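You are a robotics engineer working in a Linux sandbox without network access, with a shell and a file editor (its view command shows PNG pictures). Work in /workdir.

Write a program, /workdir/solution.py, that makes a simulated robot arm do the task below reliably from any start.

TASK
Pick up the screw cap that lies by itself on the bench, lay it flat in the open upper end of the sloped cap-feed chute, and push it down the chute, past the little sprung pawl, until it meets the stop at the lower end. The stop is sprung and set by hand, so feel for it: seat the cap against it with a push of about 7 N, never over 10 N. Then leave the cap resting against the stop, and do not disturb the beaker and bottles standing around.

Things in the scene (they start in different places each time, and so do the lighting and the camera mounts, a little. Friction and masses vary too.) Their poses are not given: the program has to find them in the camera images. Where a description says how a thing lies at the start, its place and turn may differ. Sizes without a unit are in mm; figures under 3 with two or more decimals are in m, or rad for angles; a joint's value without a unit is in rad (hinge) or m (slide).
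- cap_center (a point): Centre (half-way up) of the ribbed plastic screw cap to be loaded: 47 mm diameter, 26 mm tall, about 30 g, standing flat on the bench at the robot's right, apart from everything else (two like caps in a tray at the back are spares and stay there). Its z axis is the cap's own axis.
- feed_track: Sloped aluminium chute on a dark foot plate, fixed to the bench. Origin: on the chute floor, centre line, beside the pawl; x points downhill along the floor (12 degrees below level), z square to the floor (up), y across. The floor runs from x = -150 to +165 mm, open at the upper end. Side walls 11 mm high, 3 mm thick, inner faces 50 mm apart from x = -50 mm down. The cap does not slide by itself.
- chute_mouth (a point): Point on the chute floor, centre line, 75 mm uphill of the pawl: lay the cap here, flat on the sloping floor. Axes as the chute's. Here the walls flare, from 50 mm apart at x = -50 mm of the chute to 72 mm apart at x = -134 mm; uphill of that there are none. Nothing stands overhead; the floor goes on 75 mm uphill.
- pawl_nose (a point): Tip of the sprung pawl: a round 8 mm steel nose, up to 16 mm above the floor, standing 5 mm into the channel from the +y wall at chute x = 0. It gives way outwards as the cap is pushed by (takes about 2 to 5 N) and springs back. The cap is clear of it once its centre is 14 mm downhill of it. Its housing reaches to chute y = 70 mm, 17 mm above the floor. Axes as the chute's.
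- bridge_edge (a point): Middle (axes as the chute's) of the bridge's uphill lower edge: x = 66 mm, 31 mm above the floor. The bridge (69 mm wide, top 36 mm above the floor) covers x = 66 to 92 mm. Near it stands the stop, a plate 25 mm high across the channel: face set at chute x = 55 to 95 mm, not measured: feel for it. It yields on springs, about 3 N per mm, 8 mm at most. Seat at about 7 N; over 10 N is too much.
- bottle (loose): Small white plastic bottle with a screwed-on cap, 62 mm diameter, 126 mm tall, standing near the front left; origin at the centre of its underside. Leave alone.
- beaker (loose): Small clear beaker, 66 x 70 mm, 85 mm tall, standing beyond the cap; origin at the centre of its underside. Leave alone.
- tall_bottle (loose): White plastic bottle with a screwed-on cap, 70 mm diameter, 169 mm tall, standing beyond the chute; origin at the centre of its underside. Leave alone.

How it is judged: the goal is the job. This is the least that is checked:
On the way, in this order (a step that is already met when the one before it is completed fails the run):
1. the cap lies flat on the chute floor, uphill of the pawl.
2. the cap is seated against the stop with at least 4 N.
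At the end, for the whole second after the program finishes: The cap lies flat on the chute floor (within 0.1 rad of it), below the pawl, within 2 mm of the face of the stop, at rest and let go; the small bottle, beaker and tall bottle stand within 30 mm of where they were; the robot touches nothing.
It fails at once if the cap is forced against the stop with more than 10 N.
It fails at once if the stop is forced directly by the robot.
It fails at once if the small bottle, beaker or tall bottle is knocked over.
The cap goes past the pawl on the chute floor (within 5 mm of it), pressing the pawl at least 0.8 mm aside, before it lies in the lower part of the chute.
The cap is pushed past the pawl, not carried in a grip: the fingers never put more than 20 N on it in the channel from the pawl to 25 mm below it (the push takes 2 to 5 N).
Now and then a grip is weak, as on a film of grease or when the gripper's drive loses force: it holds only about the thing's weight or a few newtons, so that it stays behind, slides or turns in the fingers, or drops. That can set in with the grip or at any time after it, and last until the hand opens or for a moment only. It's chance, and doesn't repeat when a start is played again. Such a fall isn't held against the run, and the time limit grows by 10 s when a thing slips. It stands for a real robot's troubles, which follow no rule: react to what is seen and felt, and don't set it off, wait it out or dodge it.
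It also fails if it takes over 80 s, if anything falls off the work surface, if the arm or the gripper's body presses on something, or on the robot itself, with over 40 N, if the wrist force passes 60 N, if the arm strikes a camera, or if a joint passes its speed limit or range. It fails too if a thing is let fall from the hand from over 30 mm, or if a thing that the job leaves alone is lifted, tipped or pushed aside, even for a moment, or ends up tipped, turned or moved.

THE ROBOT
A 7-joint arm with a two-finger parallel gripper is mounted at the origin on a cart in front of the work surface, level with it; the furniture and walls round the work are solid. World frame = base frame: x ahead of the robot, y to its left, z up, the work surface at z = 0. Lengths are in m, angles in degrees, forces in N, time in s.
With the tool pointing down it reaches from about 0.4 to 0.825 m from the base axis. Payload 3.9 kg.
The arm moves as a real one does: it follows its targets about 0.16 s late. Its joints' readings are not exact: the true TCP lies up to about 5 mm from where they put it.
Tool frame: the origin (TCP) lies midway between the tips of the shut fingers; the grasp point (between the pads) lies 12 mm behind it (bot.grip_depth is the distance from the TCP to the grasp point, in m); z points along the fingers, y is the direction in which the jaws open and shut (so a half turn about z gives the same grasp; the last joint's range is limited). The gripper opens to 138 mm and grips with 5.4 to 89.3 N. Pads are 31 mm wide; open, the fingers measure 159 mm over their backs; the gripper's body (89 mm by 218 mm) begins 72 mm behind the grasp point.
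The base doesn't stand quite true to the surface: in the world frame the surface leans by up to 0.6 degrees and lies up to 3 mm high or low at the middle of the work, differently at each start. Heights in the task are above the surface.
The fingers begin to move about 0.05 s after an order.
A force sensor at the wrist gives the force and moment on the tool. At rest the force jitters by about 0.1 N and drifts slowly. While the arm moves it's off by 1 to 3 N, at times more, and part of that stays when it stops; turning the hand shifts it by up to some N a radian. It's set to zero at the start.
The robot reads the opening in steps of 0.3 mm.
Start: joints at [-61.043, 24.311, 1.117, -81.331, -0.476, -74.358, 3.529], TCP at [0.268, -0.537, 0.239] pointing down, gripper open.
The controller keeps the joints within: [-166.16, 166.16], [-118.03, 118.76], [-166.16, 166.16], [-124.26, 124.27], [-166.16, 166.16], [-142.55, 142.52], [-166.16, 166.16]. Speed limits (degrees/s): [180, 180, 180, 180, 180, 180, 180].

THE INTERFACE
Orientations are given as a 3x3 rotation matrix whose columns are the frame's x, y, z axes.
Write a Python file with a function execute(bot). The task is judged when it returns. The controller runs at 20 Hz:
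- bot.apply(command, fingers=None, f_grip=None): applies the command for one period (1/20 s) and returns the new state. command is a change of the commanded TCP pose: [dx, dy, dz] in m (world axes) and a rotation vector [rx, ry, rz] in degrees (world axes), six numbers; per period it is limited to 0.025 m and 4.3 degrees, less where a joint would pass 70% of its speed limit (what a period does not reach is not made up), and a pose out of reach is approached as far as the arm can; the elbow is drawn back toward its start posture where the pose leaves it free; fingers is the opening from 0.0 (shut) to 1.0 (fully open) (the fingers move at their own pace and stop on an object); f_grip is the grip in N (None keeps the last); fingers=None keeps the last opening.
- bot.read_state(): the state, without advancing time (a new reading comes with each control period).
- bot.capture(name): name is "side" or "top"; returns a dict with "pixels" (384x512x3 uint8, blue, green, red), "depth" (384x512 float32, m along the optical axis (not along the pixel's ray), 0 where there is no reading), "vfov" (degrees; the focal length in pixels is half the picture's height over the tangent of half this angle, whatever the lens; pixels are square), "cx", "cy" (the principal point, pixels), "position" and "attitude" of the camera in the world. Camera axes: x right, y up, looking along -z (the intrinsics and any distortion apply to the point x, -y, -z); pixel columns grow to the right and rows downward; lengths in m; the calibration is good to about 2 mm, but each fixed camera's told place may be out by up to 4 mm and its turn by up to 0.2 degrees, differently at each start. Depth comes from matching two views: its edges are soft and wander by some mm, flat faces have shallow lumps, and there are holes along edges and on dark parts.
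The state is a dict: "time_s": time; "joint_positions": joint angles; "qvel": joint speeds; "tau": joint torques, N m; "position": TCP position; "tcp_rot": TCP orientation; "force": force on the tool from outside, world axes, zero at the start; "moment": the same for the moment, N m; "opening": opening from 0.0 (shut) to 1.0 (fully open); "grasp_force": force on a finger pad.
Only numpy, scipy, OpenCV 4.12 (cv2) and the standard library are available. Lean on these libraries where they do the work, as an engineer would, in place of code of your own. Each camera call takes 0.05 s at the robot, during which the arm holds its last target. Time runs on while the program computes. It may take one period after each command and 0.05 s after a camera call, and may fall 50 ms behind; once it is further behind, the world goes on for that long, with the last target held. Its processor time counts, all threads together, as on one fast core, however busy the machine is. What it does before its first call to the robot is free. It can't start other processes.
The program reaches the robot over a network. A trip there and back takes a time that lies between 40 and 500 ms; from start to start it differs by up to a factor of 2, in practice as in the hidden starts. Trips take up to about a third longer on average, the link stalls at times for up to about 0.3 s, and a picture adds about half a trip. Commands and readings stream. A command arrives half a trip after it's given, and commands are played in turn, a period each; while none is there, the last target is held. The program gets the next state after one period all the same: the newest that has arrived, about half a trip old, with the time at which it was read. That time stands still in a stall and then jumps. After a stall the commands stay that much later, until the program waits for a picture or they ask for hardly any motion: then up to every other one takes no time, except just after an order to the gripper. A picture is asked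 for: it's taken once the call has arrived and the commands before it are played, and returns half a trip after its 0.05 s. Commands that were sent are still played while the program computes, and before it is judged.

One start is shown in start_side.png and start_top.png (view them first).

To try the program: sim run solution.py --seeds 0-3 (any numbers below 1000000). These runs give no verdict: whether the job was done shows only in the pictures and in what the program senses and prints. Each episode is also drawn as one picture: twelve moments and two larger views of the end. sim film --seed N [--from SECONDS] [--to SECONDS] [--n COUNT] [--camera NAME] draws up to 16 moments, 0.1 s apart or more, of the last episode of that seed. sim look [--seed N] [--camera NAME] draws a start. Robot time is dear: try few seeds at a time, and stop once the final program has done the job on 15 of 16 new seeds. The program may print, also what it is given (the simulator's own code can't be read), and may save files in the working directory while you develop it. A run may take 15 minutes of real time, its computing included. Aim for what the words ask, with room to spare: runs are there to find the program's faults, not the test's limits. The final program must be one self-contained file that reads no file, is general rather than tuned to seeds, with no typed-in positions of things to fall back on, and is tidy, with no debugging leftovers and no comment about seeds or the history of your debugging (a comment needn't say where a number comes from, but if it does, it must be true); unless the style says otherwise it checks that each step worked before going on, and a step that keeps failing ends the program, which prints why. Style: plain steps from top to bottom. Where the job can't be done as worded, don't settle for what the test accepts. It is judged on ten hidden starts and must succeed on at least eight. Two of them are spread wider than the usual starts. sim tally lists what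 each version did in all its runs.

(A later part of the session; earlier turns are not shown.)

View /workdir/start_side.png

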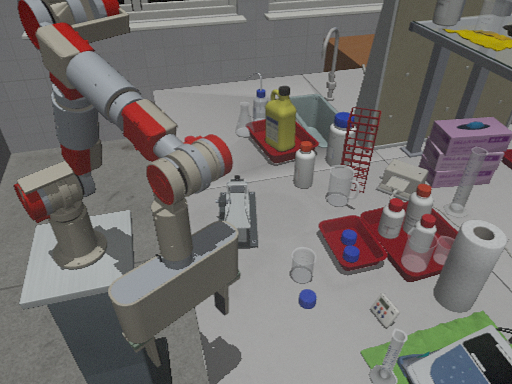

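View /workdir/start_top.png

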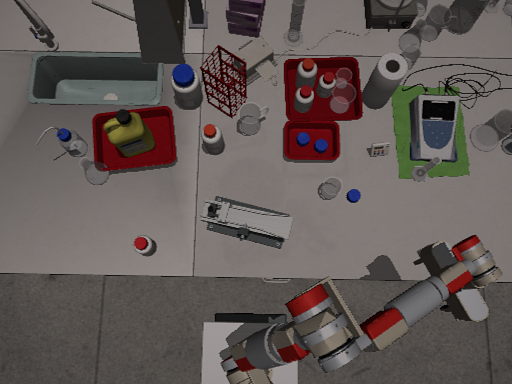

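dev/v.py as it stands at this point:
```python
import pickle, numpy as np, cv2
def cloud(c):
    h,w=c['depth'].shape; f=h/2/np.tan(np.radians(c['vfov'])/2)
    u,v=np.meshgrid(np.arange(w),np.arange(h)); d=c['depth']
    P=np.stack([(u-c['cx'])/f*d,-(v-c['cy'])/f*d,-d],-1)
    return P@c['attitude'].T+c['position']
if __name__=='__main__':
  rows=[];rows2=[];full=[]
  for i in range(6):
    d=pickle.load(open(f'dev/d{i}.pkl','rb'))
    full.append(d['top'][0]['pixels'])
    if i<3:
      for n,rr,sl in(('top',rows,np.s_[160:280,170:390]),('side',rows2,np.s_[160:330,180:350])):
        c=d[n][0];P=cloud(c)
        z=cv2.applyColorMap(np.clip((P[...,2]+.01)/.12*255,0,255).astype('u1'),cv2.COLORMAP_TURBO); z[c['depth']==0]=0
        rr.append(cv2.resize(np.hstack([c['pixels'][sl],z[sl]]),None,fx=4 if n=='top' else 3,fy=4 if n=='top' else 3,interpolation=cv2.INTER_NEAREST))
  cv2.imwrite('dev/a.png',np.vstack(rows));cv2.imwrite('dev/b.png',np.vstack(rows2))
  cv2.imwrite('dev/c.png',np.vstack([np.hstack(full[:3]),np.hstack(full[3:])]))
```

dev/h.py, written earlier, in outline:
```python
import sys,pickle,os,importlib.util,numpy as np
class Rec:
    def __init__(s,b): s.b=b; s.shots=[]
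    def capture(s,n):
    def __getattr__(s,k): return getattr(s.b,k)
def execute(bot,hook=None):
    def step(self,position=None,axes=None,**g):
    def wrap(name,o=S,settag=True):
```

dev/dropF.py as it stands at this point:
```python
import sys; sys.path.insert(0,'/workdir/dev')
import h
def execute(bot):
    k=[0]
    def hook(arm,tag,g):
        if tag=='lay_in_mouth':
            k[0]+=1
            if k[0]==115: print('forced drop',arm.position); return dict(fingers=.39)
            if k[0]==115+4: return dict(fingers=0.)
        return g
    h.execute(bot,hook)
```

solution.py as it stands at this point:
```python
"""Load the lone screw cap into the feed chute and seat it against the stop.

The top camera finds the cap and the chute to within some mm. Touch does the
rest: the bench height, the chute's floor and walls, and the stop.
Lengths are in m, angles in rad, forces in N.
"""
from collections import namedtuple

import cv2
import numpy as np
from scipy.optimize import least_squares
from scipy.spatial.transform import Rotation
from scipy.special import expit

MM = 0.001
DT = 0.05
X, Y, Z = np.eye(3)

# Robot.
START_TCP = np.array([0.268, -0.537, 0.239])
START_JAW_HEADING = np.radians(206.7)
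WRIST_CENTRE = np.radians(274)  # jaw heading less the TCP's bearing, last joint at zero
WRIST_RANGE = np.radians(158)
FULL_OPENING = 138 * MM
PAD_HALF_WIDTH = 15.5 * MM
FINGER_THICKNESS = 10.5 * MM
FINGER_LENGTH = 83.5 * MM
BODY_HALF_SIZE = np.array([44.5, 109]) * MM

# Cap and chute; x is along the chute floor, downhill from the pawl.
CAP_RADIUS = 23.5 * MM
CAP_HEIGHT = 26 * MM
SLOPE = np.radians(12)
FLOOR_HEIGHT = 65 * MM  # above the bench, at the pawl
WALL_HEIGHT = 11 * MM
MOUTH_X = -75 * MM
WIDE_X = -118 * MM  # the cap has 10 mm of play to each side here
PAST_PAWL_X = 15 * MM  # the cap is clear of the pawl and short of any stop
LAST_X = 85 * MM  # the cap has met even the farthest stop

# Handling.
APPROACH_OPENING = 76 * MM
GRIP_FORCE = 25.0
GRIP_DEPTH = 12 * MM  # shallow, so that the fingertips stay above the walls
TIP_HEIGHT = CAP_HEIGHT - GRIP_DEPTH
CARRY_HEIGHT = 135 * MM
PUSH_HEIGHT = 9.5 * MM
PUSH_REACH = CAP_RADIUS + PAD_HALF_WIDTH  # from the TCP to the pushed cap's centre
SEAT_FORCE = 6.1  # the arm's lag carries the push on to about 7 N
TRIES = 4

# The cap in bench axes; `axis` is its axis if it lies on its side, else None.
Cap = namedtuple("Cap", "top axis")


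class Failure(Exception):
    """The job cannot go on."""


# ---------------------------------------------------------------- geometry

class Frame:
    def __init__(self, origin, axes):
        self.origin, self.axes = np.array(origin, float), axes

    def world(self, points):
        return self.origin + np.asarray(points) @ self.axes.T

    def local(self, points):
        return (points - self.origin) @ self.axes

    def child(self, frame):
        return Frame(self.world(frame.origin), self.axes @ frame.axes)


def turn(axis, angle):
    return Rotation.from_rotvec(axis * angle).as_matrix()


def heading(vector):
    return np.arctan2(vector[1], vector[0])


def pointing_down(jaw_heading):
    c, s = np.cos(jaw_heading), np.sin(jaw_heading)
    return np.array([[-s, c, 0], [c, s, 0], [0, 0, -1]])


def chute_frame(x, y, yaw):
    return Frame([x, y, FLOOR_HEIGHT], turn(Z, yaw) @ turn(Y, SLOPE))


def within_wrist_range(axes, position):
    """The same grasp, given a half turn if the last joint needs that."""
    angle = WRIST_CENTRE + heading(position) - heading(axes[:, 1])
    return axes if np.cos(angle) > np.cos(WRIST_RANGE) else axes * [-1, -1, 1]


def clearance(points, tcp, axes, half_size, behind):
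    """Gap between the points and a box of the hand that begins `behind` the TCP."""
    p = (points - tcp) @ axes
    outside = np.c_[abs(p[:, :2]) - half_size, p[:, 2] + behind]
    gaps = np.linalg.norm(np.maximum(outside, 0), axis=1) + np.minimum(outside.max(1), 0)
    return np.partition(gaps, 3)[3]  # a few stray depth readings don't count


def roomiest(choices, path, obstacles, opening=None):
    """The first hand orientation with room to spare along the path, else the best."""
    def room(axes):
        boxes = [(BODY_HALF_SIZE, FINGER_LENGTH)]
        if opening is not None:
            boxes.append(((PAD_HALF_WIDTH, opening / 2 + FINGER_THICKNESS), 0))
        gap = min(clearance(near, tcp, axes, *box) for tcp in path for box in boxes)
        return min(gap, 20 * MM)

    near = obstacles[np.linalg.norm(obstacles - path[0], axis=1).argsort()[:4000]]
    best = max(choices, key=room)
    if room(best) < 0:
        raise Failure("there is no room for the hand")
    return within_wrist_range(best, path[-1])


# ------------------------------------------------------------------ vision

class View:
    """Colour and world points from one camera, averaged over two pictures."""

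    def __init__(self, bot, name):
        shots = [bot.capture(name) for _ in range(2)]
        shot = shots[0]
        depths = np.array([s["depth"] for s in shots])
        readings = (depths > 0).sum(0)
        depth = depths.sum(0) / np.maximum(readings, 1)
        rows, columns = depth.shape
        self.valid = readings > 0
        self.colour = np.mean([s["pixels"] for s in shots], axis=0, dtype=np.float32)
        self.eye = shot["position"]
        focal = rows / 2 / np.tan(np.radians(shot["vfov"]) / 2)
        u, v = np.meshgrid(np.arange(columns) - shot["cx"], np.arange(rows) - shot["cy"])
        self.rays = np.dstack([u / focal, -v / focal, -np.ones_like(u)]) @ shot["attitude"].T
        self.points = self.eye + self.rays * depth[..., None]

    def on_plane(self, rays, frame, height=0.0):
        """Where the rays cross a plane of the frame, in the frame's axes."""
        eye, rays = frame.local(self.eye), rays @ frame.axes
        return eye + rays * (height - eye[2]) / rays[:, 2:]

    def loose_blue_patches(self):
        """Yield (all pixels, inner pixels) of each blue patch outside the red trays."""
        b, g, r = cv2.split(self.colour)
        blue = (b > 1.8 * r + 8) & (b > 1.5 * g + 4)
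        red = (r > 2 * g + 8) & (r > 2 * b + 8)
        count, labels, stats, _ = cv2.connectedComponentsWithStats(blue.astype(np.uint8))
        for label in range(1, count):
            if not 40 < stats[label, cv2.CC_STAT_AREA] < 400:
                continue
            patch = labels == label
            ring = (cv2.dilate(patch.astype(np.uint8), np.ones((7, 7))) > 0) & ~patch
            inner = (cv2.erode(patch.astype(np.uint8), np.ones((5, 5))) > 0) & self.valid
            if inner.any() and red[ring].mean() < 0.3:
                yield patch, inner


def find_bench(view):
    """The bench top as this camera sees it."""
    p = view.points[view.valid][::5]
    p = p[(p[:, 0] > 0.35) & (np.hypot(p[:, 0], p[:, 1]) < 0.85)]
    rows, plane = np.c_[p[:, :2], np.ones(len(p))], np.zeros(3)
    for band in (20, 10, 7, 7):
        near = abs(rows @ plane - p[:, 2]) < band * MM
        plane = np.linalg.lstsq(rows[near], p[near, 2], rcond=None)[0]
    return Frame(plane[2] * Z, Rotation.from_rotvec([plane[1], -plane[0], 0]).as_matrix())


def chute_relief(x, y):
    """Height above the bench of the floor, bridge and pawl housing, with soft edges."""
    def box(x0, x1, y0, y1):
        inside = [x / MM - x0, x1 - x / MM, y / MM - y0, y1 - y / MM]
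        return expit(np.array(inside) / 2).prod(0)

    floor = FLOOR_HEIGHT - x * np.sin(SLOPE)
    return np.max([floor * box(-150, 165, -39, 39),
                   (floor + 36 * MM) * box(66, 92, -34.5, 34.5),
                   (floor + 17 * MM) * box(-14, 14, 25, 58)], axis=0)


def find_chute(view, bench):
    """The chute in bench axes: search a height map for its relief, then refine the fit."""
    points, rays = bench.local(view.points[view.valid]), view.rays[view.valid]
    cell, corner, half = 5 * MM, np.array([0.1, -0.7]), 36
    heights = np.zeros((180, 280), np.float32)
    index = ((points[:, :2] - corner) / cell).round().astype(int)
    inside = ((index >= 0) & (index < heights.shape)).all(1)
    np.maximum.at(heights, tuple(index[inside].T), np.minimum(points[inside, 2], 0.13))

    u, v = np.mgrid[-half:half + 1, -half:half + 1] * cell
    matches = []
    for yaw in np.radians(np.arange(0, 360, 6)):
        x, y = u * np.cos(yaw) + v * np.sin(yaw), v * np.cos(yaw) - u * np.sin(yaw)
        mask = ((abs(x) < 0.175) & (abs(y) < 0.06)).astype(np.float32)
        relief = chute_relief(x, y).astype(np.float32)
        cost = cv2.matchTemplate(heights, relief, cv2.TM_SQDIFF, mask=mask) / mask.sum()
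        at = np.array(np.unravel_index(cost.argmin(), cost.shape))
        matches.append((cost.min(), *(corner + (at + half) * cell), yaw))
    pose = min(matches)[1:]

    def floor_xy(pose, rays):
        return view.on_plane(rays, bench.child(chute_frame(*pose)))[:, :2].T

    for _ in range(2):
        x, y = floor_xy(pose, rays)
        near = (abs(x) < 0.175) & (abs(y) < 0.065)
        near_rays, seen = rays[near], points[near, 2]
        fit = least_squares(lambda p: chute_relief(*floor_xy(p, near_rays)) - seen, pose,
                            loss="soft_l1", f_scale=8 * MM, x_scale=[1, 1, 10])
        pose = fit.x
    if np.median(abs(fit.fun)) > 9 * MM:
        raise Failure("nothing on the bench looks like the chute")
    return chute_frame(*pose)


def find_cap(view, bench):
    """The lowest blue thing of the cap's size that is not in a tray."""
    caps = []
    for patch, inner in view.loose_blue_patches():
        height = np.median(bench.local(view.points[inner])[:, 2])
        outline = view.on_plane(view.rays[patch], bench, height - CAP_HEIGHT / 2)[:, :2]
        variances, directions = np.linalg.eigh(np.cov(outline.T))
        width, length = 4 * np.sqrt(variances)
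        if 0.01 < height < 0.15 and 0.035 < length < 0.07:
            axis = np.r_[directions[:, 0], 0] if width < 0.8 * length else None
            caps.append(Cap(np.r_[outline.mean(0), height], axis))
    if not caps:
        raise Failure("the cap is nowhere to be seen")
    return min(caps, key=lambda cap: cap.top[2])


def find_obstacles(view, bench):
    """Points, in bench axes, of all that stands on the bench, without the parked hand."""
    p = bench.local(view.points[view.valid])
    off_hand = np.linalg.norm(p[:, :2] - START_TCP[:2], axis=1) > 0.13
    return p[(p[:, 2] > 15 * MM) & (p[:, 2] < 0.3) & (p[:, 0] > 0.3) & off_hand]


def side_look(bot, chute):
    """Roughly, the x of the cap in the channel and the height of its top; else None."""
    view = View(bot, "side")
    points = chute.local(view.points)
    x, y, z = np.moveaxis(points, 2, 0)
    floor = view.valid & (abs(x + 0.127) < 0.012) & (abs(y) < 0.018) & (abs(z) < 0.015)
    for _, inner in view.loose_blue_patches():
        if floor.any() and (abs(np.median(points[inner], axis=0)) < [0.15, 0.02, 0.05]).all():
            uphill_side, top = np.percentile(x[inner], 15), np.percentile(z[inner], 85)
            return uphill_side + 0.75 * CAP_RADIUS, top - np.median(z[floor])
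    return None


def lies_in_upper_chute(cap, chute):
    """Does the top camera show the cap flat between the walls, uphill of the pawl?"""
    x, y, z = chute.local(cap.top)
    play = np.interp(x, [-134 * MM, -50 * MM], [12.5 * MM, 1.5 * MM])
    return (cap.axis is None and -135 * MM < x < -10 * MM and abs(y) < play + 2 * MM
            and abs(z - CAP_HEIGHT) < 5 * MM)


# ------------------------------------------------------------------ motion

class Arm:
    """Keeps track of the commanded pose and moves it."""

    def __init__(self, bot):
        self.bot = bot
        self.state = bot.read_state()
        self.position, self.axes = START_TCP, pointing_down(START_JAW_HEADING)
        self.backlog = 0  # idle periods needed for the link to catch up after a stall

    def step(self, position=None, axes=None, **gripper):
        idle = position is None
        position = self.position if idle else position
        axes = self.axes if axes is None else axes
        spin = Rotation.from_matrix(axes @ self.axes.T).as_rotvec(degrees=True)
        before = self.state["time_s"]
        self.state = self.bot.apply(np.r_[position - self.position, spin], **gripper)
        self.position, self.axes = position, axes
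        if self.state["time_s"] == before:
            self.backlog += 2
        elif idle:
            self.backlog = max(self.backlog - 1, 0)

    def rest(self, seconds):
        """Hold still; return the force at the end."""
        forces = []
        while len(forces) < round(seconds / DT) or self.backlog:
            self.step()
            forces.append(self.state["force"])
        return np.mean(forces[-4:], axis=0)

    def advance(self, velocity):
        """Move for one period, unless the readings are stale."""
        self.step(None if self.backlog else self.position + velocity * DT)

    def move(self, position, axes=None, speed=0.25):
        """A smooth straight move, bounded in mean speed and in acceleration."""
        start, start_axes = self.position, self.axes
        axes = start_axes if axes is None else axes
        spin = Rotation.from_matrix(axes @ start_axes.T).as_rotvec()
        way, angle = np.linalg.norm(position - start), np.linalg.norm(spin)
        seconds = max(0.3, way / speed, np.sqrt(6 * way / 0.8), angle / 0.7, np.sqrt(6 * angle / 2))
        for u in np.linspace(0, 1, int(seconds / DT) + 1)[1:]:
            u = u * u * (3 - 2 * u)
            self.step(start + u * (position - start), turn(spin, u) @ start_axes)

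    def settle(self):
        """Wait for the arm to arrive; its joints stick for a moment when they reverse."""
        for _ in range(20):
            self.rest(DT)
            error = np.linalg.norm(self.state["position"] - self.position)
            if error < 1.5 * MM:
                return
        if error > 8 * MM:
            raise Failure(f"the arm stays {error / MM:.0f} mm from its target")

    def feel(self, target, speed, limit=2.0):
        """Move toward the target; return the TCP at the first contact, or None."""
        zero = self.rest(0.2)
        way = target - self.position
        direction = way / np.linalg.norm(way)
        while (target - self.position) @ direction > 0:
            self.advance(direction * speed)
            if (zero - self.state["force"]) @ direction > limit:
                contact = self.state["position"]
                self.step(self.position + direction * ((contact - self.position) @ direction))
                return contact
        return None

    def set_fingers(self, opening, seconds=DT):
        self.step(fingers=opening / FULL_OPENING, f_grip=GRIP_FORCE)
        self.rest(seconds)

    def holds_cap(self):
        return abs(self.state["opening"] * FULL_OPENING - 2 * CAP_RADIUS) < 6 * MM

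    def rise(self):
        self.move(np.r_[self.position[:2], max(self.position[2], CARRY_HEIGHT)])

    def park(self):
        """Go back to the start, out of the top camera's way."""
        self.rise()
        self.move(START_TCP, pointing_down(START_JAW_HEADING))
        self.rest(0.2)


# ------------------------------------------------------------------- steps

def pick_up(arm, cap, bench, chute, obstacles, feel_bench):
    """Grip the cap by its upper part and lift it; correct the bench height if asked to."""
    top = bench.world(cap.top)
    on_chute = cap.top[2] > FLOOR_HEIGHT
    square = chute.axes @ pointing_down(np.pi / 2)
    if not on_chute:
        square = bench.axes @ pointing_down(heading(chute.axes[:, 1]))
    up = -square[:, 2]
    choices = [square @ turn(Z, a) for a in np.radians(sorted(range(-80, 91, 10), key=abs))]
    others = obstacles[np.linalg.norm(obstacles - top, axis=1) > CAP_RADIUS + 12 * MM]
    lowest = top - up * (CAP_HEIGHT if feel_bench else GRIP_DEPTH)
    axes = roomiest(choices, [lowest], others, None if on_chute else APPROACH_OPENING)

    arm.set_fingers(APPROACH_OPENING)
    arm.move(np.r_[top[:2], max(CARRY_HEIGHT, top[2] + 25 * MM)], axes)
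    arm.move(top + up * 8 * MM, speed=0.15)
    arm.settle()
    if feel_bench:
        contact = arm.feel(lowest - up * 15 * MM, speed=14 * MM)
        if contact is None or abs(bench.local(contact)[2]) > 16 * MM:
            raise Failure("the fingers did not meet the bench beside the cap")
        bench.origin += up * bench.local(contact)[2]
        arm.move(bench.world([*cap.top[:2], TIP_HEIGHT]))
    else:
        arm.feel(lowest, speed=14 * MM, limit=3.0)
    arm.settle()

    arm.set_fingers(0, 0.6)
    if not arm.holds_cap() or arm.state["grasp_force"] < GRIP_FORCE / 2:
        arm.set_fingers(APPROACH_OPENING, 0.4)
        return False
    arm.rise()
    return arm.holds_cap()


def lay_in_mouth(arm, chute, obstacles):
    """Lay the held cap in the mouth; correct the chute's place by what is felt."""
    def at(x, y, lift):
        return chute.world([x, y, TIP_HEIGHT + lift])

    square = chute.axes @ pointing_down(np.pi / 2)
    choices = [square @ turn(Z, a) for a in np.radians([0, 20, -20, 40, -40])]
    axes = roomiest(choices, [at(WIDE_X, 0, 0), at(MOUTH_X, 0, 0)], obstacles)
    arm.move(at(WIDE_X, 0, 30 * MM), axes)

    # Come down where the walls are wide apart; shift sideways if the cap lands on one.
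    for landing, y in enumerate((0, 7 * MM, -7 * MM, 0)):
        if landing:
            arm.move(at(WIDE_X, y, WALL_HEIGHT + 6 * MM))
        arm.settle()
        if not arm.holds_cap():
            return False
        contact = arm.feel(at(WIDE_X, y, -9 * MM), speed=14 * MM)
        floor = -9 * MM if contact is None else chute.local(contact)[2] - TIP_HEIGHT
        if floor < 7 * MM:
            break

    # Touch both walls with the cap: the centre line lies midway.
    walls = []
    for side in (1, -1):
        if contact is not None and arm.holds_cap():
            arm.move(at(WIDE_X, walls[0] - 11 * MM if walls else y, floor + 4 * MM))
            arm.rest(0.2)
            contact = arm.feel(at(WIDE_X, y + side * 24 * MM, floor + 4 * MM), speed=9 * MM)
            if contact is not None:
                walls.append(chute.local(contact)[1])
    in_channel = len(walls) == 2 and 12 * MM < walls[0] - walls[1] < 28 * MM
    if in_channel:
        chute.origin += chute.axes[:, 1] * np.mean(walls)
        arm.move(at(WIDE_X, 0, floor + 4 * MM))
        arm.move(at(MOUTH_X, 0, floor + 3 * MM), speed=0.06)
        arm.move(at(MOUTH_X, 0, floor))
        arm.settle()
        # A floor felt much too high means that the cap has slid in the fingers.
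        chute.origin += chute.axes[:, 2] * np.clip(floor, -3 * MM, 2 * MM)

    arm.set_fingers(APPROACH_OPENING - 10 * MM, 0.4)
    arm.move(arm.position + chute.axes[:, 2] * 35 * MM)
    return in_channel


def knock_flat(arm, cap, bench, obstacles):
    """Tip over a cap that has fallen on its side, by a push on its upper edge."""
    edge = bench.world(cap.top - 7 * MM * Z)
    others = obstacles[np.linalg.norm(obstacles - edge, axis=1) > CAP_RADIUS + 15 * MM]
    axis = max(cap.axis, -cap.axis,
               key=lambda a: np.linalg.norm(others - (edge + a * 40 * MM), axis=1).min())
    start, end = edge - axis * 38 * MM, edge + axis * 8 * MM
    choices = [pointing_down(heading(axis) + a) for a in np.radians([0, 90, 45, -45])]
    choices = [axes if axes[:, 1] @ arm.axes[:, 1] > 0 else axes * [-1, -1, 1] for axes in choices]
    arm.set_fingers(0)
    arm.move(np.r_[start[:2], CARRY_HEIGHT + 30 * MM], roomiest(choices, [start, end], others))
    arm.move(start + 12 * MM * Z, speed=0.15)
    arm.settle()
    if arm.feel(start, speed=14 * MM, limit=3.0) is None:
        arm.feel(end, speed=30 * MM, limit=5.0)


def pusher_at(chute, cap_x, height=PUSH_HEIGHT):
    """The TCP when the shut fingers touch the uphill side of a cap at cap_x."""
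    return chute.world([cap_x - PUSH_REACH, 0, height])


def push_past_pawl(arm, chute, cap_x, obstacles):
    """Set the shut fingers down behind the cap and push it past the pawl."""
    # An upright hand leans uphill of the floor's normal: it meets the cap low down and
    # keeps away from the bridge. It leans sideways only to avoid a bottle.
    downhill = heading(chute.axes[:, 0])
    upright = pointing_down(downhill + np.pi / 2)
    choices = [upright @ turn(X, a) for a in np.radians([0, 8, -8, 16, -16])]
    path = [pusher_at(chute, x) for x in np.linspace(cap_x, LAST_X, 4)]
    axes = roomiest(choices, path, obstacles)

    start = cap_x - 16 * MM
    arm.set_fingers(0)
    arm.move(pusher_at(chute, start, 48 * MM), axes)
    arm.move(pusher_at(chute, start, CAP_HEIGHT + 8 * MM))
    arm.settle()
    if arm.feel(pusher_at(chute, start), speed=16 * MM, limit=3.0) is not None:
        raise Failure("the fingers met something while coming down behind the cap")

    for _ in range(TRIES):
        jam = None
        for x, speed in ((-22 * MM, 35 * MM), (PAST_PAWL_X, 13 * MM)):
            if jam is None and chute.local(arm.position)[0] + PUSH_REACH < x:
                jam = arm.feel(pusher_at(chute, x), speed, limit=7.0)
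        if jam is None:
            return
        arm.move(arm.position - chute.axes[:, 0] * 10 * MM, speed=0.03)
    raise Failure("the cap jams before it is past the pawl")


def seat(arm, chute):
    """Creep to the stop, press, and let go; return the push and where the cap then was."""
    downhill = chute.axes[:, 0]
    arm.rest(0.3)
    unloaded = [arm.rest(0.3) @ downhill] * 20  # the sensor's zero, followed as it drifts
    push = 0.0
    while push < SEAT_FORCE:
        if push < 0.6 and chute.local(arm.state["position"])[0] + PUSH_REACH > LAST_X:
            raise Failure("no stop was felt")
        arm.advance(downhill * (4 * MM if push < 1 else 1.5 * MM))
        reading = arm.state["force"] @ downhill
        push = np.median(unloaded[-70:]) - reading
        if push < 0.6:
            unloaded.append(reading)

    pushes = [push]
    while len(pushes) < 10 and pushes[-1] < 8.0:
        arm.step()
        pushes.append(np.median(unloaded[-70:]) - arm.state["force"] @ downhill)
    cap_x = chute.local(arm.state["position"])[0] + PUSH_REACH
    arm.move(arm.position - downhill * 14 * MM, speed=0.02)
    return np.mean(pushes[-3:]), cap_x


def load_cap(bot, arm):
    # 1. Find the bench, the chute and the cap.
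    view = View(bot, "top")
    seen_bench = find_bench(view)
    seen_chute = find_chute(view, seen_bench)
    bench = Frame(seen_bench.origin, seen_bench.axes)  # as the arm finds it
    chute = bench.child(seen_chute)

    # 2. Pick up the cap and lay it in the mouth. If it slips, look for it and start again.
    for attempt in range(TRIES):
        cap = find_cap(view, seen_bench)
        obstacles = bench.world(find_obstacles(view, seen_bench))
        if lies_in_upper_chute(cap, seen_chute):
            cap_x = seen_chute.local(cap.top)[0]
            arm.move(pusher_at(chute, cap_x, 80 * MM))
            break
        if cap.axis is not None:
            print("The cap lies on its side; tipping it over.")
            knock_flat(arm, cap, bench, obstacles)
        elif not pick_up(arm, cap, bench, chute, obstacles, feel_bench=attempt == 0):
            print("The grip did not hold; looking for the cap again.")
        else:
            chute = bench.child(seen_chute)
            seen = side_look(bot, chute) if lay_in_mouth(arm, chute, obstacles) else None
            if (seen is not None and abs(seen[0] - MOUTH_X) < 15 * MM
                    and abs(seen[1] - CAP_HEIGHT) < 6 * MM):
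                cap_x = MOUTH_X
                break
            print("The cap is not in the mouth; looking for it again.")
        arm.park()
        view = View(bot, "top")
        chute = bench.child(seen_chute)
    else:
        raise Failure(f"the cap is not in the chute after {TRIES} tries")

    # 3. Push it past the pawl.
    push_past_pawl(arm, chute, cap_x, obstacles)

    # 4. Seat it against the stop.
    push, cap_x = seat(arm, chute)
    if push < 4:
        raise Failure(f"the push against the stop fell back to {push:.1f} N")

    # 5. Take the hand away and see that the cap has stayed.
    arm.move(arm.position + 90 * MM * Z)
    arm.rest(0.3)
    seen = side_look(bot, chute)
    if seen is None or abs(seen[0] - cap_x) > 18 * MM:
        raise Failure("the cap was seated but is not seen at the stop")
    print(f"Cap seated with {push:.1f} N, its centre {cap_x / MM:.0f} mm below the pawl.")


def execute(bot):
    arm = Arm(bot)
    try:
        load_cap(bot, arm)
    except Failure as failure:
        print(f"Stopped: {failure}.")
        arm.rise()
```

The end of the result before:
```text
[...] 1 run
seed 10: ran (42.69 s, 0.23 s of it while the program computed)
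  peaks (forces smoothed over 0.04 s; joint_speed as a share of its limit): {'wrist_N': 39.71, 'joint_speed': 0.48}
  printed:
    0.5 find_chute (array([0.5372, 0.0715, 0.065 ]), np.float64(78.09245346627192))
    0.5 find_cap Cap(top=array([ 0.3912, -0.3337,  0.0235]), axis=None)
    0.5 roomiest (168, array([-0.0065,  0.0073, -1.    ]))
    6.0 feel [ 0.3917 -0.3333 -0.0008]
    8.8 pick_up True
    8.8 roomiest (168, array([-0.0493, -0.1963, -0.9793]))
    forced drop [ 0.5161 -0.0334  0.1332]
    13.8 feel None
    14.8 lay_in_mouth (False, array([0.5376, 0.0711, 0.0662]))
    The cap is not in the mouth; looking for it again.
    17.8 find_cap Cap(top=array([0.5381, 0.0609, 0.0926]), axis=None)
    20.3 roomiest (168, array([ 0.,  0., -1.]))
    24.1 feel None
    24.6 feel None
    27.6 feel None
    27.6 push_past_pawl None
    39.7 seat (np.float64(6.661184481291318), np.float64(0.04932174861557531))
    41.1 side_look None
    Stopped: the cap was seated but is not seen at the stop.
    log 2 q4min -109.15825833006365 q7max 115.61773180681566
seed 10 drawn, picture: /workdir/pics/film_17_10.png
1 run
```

```bash
cd /workdir; cat > dev/shots.py <<'E'
import pickle,cv2,numpy as np,sys
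sys.path.insert(0,'dev')
from v import cloud
rows=[]
for f in sys.argv[1:]:
    log,shots,D=pickle.load(open(f,'rb')); row=[]
    for k in range(0,len(shots),2):
        c=shots[k][1]; P=cloud(c); px=c['pixels'].astype(float)
        b=(px[...,0]>1.8*px[...,2]+8)&(px[...,0]>1.5*px[...,1]+4)&(P[...,0]<.7)&(P[...,0]>.3)&(abs(P[...,1])<.5)&(c['depth']>0)&(P[...,2]<.14)
        if not b.any(): continue
        v,u=np.median(np.argwhere(b),0).astype(int); sl=np.s_[v-25:v+25,u-25:u+25]
        z=cv2.applyColorMap(np.clip((P[...,2]-np.median(P[b][:,2])+.04)/.08*255,0,255).astype('u1'),cv2.COLORMAP_TURBO); z[c['depth']==0]=0
        row.append(np.vstack([np.clip(px[sl]*1.5,0,255).astype('u1'),z[sl]]))
    row+= [np.zeros((100,50,3),'u1')]*(6-len(row)); rows.append(np.hstack(row[:6]))
cv2.imwrite('dev/b.png',cv2.resize(np.vstack(rows),None,fx=5,fy=5,interpolation=cv2.INTER_NEAREST))
E
python3 dev/shots.py dev/r?.pkl; sim film --seed 10 --from 10 --to 15 --n 12 --camera side
```

View /workdir/dev/b.png

```text
picture: /workdir/pics/part_0_10.png
```

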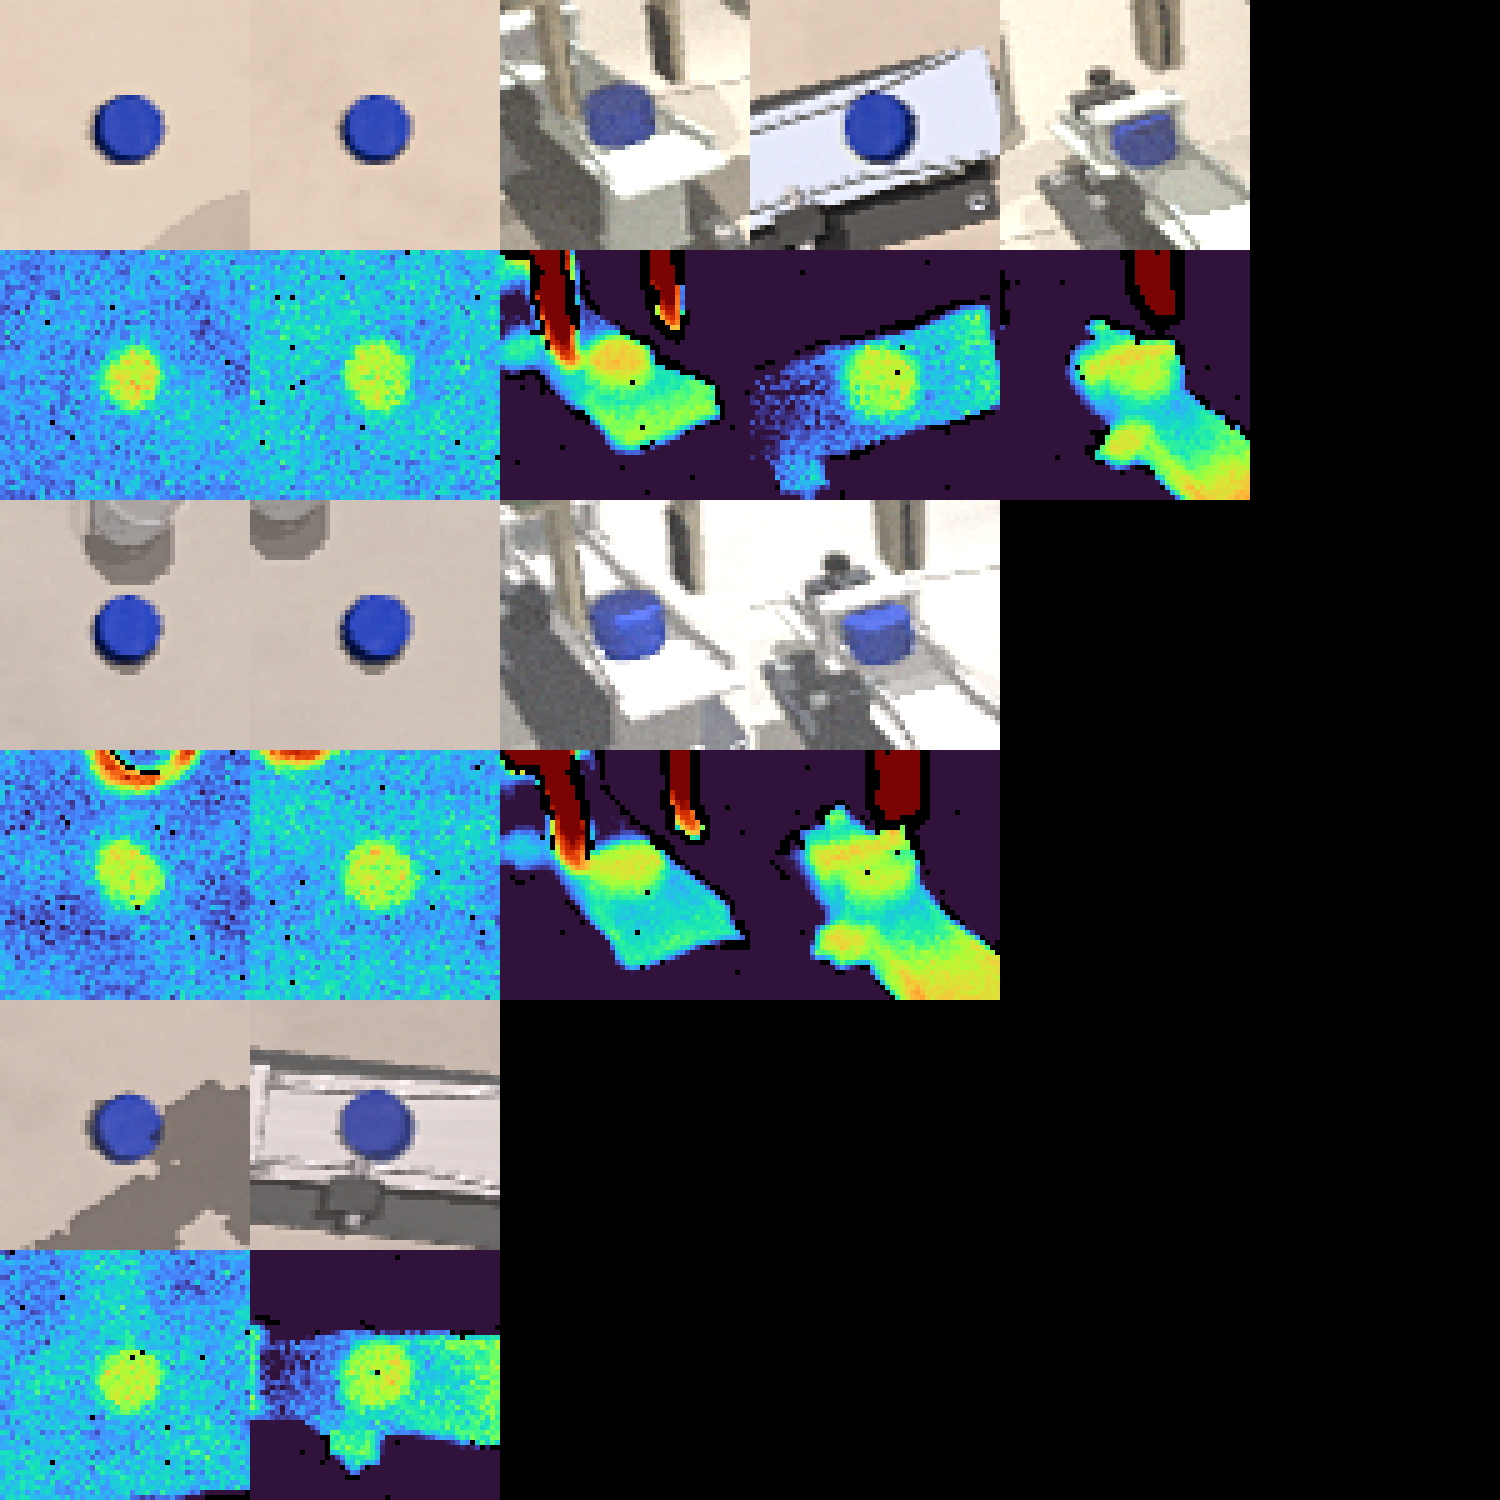

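```bash
cd /workdir; python3 - <<'E'
import pickle,numpy as np,glob,cv2,sys
sys.path.insert(0,'dev')
from v import cloud
np.set_printoptions(precision=1,suppress=True,linewidth=200)
log,shots,D=pickle.load(open('dev/r2.pkl','rb')); o,A=D['ch']
F=np.array([np.linalg.norm(l[3]['force']) for l in log]); k=F.argmax()
for l in log[k-12:k+10]: s=l[3]; print(l[0],round(s['time_s'],2),(s['position']-o)@A*1e3,(l[1]-o)@A*1e3,s['force']@A,round(s['opening']*138,1))
rows=[]
for f in sorted(glob.glob('dev/[re]?.pkl')):
    log,shots,D=pickle.load(open(f,'rb'))
    for n,c,_ in shots[::2]:
        px=c['pixels'].astype(float); P=cloud(c); b,g,r=px.transpose(2,0,1); e=(b-np.maximum(r,g))/(b+10)
        roi=(P[...,0]<.7)&(P[...,0]>.3)&(abs(P[...,1])<.45)&(P[...,2]<.14)
        m=(e>.22)&roi; core=cv2.erode(m.astype('u1'),np.ones((3,3)))>0; far=(cv2.dilate(m.astype('u1'),np.ones((5,5)))==0)&roi
        print(f,n,m.sum(),np.median(px[core],0),np.percentile(e[core],[2,50]).round(2).tolist(),e[far].max().round(2))
E
```

View /workdir/pics/part_0_10.png

```text
lay_in_mouth 14.15 [-117.4   -1.5    4.7] [-118.    -0.     4.8] [ -0.5 -25.5 -11.7] 42.5
lay_in_mouth 14.2 [-117.5   -1.4    4.6] [-118.    -0.     4.8] [ 1.8 -3.7 -0.3] 42.5
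lay_in_mouth 14.25 [-117.5   -1.4    4.6] [-118.    -0.     4.8] [ 0.3 -2.8  0.1] 42.5
lay_in_mouth 14.3 [-117.5   -1.4    4.6] [-118.    -0.     4.8] [ 1.3 -3.3 -0.2] 42.5
lay_in_mouth 14.35 [-117.5   -1.4    4.6] [-118.    -0.     5.8] [ 0.9 -3.7 -3.2] 42.5
lay_in_mouth 14.4 [-117.5   -1.4    4.6] [-118.    -0.     8.4] [ 1.  -3.4 -0. ] 42.5
lay_in_mouth 14.45 [-117.5   -1.4    4.6] [-118.    -0.    12.4] [ 0.7 -3.8 -1.1] 42.5
lay_in_mouth 14.5 [-117.5   -1.4    4.6] [-118.    -0.    17.1] [ 0.8 -4.5 -1.5] 42.5
lay_in_mouth 14.55 [-117.5   -1.4    4.6] [-118.    -0.    22.3] [ 1.9 -7.  -3.8] 42.5
lay_in_mouth 14.6 [-117.5   -1.3    4.7] [-118.    -0.    27.5] [  2.9 -10.7 -10.3] 42.5
lay_in_mouth 14.65 [-117.5   -1.3    4.9] [-118.    -0.    32.2] [  6.  -13.5 -23.5] 42.5
lay_in_mouth 14.7 [-117.7   -1.3    5.3] [-118.    -0.    36.2] [ 10.3 -16.1 -36.2] 42.5
lay_in_mouth 14.75 [-118.6   -1.1    7.7] [-118.    -0.    38.8] [  6.1 -17.8 -37.2] 43.6
lay_in_mouth 14.8 [-122.2    4.8   15.8] [-118.    -0.    39.8] [-2.2 -0.7 -0.2] 57.4
lay_in_mouth 14.85 [-123.5    9.    21.7] [-118.1    0.    40.4] [-2.5  0.9 -0.5] 62.9
lay_in_mouth 14.9 [-121.4    6.4   25.6] [-118.4    0.    41.8] [-0.2  0.4 -1. ] 64.8
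lay_in_mouth 14.95 [-119.6    3.    30.4] [-118.8    0.    43.6] [ 0.  -1.6  1.1] 65.6
lay_in_mouth 15.0 [-118.3    2.4   34. ] [-119.1    0.    45. ] [ 0.  -0.7 -0. ] 65.9
lay_in_mouth 15.05 [-116.9    2.6   36.6] [-119.2    0.    45.6] [ 0.6 -0.2 -0.1] 65.9
lay_in_mouth 15.1 [-116.4    2.    39.1] [-120.     0.3   45.6] [ 1.7 -0.7 -0.1] 65.9
lay_in_mouth 15.15 [-117.7    1.4   41.2] [-122.4    0.8   45.6] [-0.1 -0.6  0.3] 65.9
lay_in_mouth 15.2 [-118.4    0.9   42.6] [-126.2    1.8   45.5] [ 0.2 -0.2  0.3] 65.9
dev/e0.pkl top 146 [124.  48.  31.] [0.54, 0.57] 0.09
dev/e0.pkl side 87 [109.  40.  14.] [0.53, 0.58] 0.2
dev/e0.pkl side 180 [105.5  39.   17.5] [0.48, 0.56] 0.2
dev/e0.pkl side 151 [75. 29. 15.] [0.46, 0.55] 0.2
dev/e1.pkl top 148 [114.  44.  29.] [0.53, 0.56] 0.11
dev/e1.pkl side 86 [106.  39.  15.] [0.55, 0.57] 0.18
dev/e1.pkl side 192 [106.  40.  18.] [0.47, 0.56] 0.16
dev/e1.pkl side 162 [109.  43.  20.] [0.51, 0.55] 0.17
dev/e2.pkl top 146 [115.  45.  30.] [0.53, 0.56] 0.06
dev/e2.pkl side 70 [93.5 36.5 16.5] [0.53, 0.57] 0.18
dev/e2.pkl side 155 [87.  33.5 16. ] [0.47, 0.56] 0.15
dev/e2.pkl side 133 [105.  40.  19.] [0.5, 0.57] 0.17
dev/r0.pkl top 146 [123.  50.  34.] [0.52, 0.55] 0.08
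dev/r0.pkl top 142 [124.  50.  34.] [0.52, 0.55] 0.08
dev/r0.pkl side 134 [99. 58. 52.] [0.31, 0.38] 0.02
dev/r0.pkl top 156 [118.5  48.   32. ] [0.52, 0.55] 0.08
dev/r0.pkl side 101 [93. 58. 53.] [0.27, 0.34] 0.02
dev/r1.pkl top 145 [130.  50.  33.] [0.55, 0.57] 0.1
dev/r1.pkl top 150 [128.  49.  32.] [0.54, 0.57] 0.1
dev/r1.pkl side 176 [122.  63.  53.] [0.38, 0.45] 0.08
dev/r1.pkl side 139 [108.  62.  54.] [0.34, 0.41] 0.07
dev/r2.pkl top 145 [124.  54.  43.] [0.48, 0.52] 0.0
dev/r2.pkl top 157 [111.  54.  46.] [0.44, 0.47] 0.0
dev/r2.pkl side 86 [104.  75.  71.] [0.23, 0.26] 0.01
```

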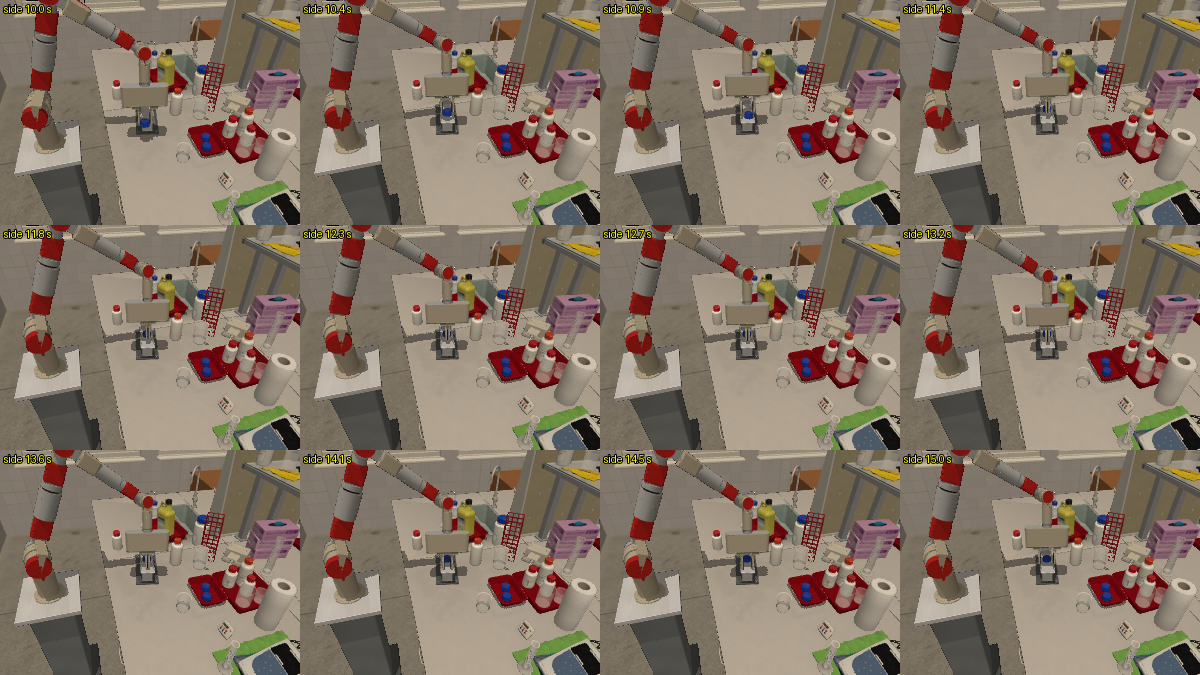

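```bash
cd /workdir; python3 - <<'E'
s=open('solution.py').read()
def rep(a,b,n=1):
    global s
    assert s.count(a)==n,(a,s.count(a)); s=s.replace(a,b)
rep('''        blue = (b > 1.8 * r + 8) & (b > 1.5 * g + 4)
        red = (r > 2 * g + 8) & (r > 2 * b + 8)
''','''        blue = b - np.maximum(r, g) > 0.12 * b + 8  # loose enough for a picture with glare
        red = r - np.maximum(g, b) > 0.22 * r + 8
''')
rep('"""The lowest blue thing of the cap\'s size that is not in a tray."""','"""The nearest blue thing of the cap\'s size that is not in a tray."""')
rep('''        if 0.01 < height < 0.15 and 0.035 < length < 0.07:
            axis = np.r_[directions[:, 0], 0] if width < 0.8 * length else None
            caps.append(Cap(np.r_[outline.mean(0), height], axis))
''','''        centre = outline.mean(0)
        if 0.01 < height < 0.15 and 0.035 < length < 0.07 and np.linalg.norm(centre) < MAX_REACH:
            axis = np.r_[directions[:, 0], 0] if width < 0.8 * length else None
            caps.append(Cap(np.r_[centre, height], axis))
''')
rep('key=lambda cap: cap.top[2])','key=lambda cap: np.linalg.norm(cap.top))')
rep('FULL_OPENING = 138','MAX_REACH = 0.825\nFULL_OPENING = 138')
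rep('-135 * MM < x < -10 * MM','-135 * MM < x < 0')
rep('''        view = View(bot, "top")
        chute = bench.child(seen_chute)
''','''        view = View(bot, "top")
''')
a=s.index('def lay_in_mouth'); b=s.index('def knock_flat')
s=s[:a]+'''def lay_in_mouth(arm, chute, obstacles):
    """Lay the held cap in the mouth; correct the chute's place by what is felt."""
    def at(x, y, lift):
        return chute.world([x, y, TIP_HEIGHT + lift])

    square = chute.axes @ pointing_down(np.pi / 2)
    choices = [square @ turn(Z, a) for a in np.radians([0, 20, -20, 40, -40])]
    axes = roomiest(choices, [at(WIDE_X, 0, 0), at(MOUTH_X, 0, 0)], obstacles)
    arm.move(at(WIDE_X, 0, 30 * MM), axes, speed=0.2)
    arm.rest(0.2)

    # Come down where the walls are wide apart; shift sideways if the cap lands on one.
    for landing, y in enumerate((0, 7 * MM, -7 * MM, 0)):
        if landing:
            arm.move(at(WIDE_X, y, WALL_HEIGHT + 6 * MM))
        arm.settle()
        if not arm.holds_cap():
            return False
        contact = arm.feel(at(WIDE_X, y, -7 * MM), speed=14 * MM)
        floor = 0 if contact is None else chute.local(contact)[2] - TIP_HEIGHT
        if floor < 7 * MM:
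            break

    # Touch both walls with the cap: the centre line lies midway.
    walls = []
    for side in (1, -1):
        arm.move(at(WIDE_X, walls[0] - 11 * MM if walls else y, floor + 4 * MM))
        arm.settle()
        if not arm.holds_cap():
            return False
        contact = arm.feel(at(WIDE_X, y + side * 24 * MM, floor + 4 * MM), speed=9 * MM)
        if contact is None:
            break
        walls.append(chute.local(contact)[1])
    in_channel = len(walls) == 2 and 12 * MM < walls[0] - walls[1] < 28 * MM
    if in_channel:
        chute.origin += chute.axes[:, 1] * np.mean(walls)
    arm.move(at(WIDE_X, 0, floor + 4 * MM))

    # Set the cap down: in the mouth, or where it is if the walls were not as they should be.
    x = MOUTH_X if in_channel else WIDE_X
    arm.move(at(x, 0, floor + 4 * MM), speed=0.06)
    arm.move(at(x, 0, floor + 0.5 * MM))
    arm.settle()
    if not arm.holds_cap():
        return False
    arm.set_fingers(RELEASE_OPENING, 0.4)
    arm.move(arm.position + chute.axes[:, 2] * 35 * MM)

    # A floor felt far from its expected height means that the cap slid in the fingers.
    chute.origin += chute.axes[:, 2] * np.clip(floor, -3 * MM, 2 * MM)
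    return in_channel


'''+s[b:]
rep('GRIP_FORCE = 25.0','RELEASE_OPENING = 66 * MM\nGRIP_FORCE = 25.0')
rep('''            raise Failure("the fingers met something while coming down behind the cap")''','',0)
open('solution.py','w').write(s)
E
cat > dev/dropS.py <<'E'
import sys; sys.path.insert(0,'/workdir/dev')
import h,numpy as np
S=h.S
def execute(bot):
    real=S.lay_in_mouth; k=[0]
    def lay(arm,chute,obs):
        k[0]+=1
        if k[0]>1: return real(arm,chute,obs)
        R=arm.axes; p=arm.position
        arm.move(p,S.turn(S.X,np.radians(72))@R); arm.move(np.r_[p[:2],.04]); arm.rest(.4); arm.set_fingers(.07,.6); arm.move(p); arm.move(p,R); return False
    S.lay_in_mouth=lay
    h.execute(bot)
E
python3 - <<'E'
import sys,pickle,glob,numpy as np; sys.path[:0]=['.','dev']
import solution as S
np.set_printoptions(precision=4,suppress=True)
class L:
    def __init__(s,l): s.l=list(l)
    def capture(s,n): return s.l.pop(0)
for f in sorted(glob.glob('dev/[re]?.pkl')):
    log,shots,D=pickle.load(open(f,'rb')); ch=S.Frame(*D['ch'])
    for k in range(0,len(shots),2):
        l=L([s[1] for s in shots[k:k+2]])
        if shots[k][0]=='side': print(f,'side',S.side_look(l,ch))
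        else: v=S.View(l,'top'); print(f,S.find_cap(v,S.find_bench(v)),[(p.sum(),v.points[i].mean(0).round(2)) for p,i in v.loose_blue_patches()])
E
rm dev/r?.pkl; sim run dev/dropS.py --seeds 11; sim run dev/dropF.py --seeds 12
```

```text
dev/e0.pkl Cap(top=array([ 0.4568, -0.2463,  0.0232]), axis=None) [(np.int64(141), array([0.75, 0.63, 0.15])), (np.int64(148), array([ 0.45, -0.24,  0.02]))]
dev/e0.pkl side None
dev/e0.pkl side (np.float64(-0.0744142056925069), np.float64(0.02307162929617789))
dev/e0.pkl side (np.float64(0.033485965359896674), np.float64(0.022623081049308335))
dev/e1.pkl Cap(top=array([ 0.4902, -0.2924,  0.0234]), axis=None) [(np.int64(142), array([0.75, 0.63, 0.16])), (np.int64(149), array([ 0.49, -0.29,  0.02]))]
dev/e1.pkl side None
dev/e1.pkl side (np.float64(-0.07233733237912024), np.float64(0.024718584129142965))
dev/e1.pkl side (np.float64(0.050826196859137335), np.float64(0.024709079111454996))
dev/e2.pkl Cap(top=array([ 0.4851, -0.1735,  0.0258]), axis=None) [(np.int64(145), array([0.75, 0.63, 0.16])), (np.int64(146), array([ 0.48, -0.17,  0.03]))]
dev/e2.pkl side None
dev/e2.pkl side (np.float64(-0.0747330079673591), np.float64(0.025579546488770824))
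dev/e2.pkl side (np.float64(0.061696842862631794), np.float64(0.02549956167933799))
dev/r0.pkl Cap(top=array([ 0.4327, -0.3387,  0.0269]), axis=None) [(np.int64(399), array([0.95, 0.24, 0.19])), (np.int64(139), array([0.75, 0.63, 0.15])), (np.int64(147), array([ 0.43, -0.34,  0.02]))]
dev/r0.pkl Cap(top=array([ 0.4754, -0.2202,  0.0217]), axis=None) [(np.int64(399), array([0.95, 0.24, 0.19])), (np.int64(140), array([0.74, 0.63, 0.15])), (np.int64(143), array([ 0.47, -0.22,  0.02]))]
dev/r0.pkl side (np.float64(-0.07888401609476468), np.float64(0.025734596643266723))
dev/r0.pkl Cap(top=array([0.5404, 0.0695, 0.1044]), axis=None) [(np.int64(399), array([0.95, 0.24, 0.2 ])), (np.int64(138), array([0.74, 0.63, 0.15])), (np.int64(161), array([0.54, 0.07, 0.1 ]))]
dev/r0.pkl side (np.float64(0.058186859288108066), np.float64(0.017930835882250147))
dev/r1.pkl Cap(top=array([ 0.5656, -0.2509,  0.0273]), axis=None) [(np.int64(394), array([0.96, 0.24, 0.2 ])), (np.int64(139), array([0.75, 0.63, 0.15])), (np.int64(146), array([ 0.56, -0.25,  0.03]))]
dev/r1.pkl Cap(top=array([ 0.5539, -0.3186,  0.022 ]), axis=None) [(np.int64(394), array([0.96, 0.24, 0.2 ])), (np.int64(139), array([0.75, 0.63, 0.15])), (np.int64(150), array([ 0.55, -0.32,  0.02]))]
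dev/r1.pkl side (np.float64(-0.07340420910227097), np.float64(0.02904016332624991))
dev/r1.pkl side (np.float64(0.05526725977280314), np.float64(0.027096255025393222))
dev/r2.pkl Cap(top=array([ 0.3909, -0.3332,  0.0235]), axis=None) [(np.int64(67), array([ 0.78, -0.92,  0.14])), (np.int64(137), array([0.75, 0.63, 0.16])), (np.int64(151), array([ 0.39, -0.33,  0.03]))]
dev/r2.pkl Cap(top=array([0.5378, 0.0613, 0.0927]), axis=None) [(np.int64(67), array([ 0.78, -0.92,  0.14])), (np.int64(137), array([0.75, 0.63, 0.16])), (np.int64(159), array([0.54, 0.06, 0.1 ]))]
dev/r2.pkl side (np.float64(0.04567075435035224), np.float64(0.015086582162448965))
seed 11: ran (46.03 s, 0.37 s of it while the program computed)
  peaks (forces smoothed over 0.04 s; joint_speed as a share of its limit): {'wrist_N': 16.65, 'joint_speed': 0.4}
  printed:
    0.6 find_chute (array([0.4387, 0.0954, 0.065 ]), np.float64(73.66391804196664))
    0.6 find_cap Cap(top=array([ 0.4442, -0.2825,  0.0217]), axis=None)
    0.6 roomiest (164, array([ 0.0006, -0.0041, -1.    ]))
    6.2 feel [ 0.4447 -0.2821 -0.0045]
    8.8 pick_up True
    15.2 lay_in_mouth (False, array([0.4386, 0.0957, 0.0589]))
    The cap is not in the mouth; looking for it again.
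    17.5 find_cap Cap(top=array([ 0.4404, -0.2906,  0.0385]), axis=array([-0.0873, -0.9962,  0.    ]))
    The cap lies on its side; tipping it over.
    17.6 roomiest (-95, array([ 0.,  0., -1.]))
    21.6 feel None
    23.4 feel None
    23.4 knock_flat None
    26.4 find_cap Cap(top=array([ 0.4299, -0.2635,  0.0421]), axis=array([-0.0812, -0.9967,  0.    ]))
    The cap lies on its side; tipping it over.
    26.5 roomiest (-95, array([ 0.,  0., -1.]))
    30.6 feel None
    32.3 feel None
    32.3 knock_flat None
    35.4 find_cap Cap(top=array([ 0.4158, -0.2382,  0.0446]), axis=array([-0.0461, -0.9989,  0.    ]))
    The cap lies on its side; tipping it over.
    35.5 roomiest (-93, array([ 0.,  0., -1.]))
    39.6 feel None
    41.3 feel None
    41.3 knock_flat None
    Stopped: the cap is not in the chute after 4 tries.
    log 0 q4min -114.4043857608043 q7max 79.48592224863376
seed 11 drawn, picture: /workdir/pics/film_18_11.png
1 run
seed 12: ran (44.35 s, 0.35 s of it while the program computed)
  peaks (forces smoothed over 0.04 s; joint_speed as a share of its limit): {'wrist_N': 12.44, 'joint_speed': 0.39}
  printed:
    0.6 find_chute (array([0.4705, 0.1773, 0.065 ]), np.float64(78.689534191364))
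    0.6 find_cap Cap(top=array([ 0.4796, -0.1951,  0.0252]), axis=None)
    0.6 roomiest (169, array([ 0.0095, -0.0029, -1.    ]))
    6.2 feel [ 0.48   -0.1947 -0.0002]
    8.7 pick_up True
    8.7 roomiest (169, array([-0.0315, -0.2067, -0.9779]))
    13.3 feel [0.448  0.0677 0.1013]
    forced drop [0.4475 0.068  0.1054]
    16.4 feel [0.437  0.0707 0.1051]
    18.8 feel [0.4568 0.0664 0.105 ]
    22.0 lay_in_mouth (np.True_, array([0.4691, 0.1776, 0.0631]))
    22.3 side_look (np.float64(-0.07528447941360718), np.float64(0.02636074382486416))
    22.3 roomiest (169, array([ 0.,  0., -1.]))
    25.6 feel None
    27.8 feel None
    30.8 feel None
    30.8 push_past_pawl None
    41.6 seat (np.float64(6.569079791995688), np.float64(0.04464686396613488))
    43.0 side_look (np.float64(0.03897941730787714), np.float64(0.024258798556335334))
    Cap seated with 6.6 N, its centre 45 mm below the pawl.
    log 1 q4min -114.17513636926155 q7max 131.18726089052694
seed 12 drawn, picture: /workdir/pics/film_19_12.png
1 run
```

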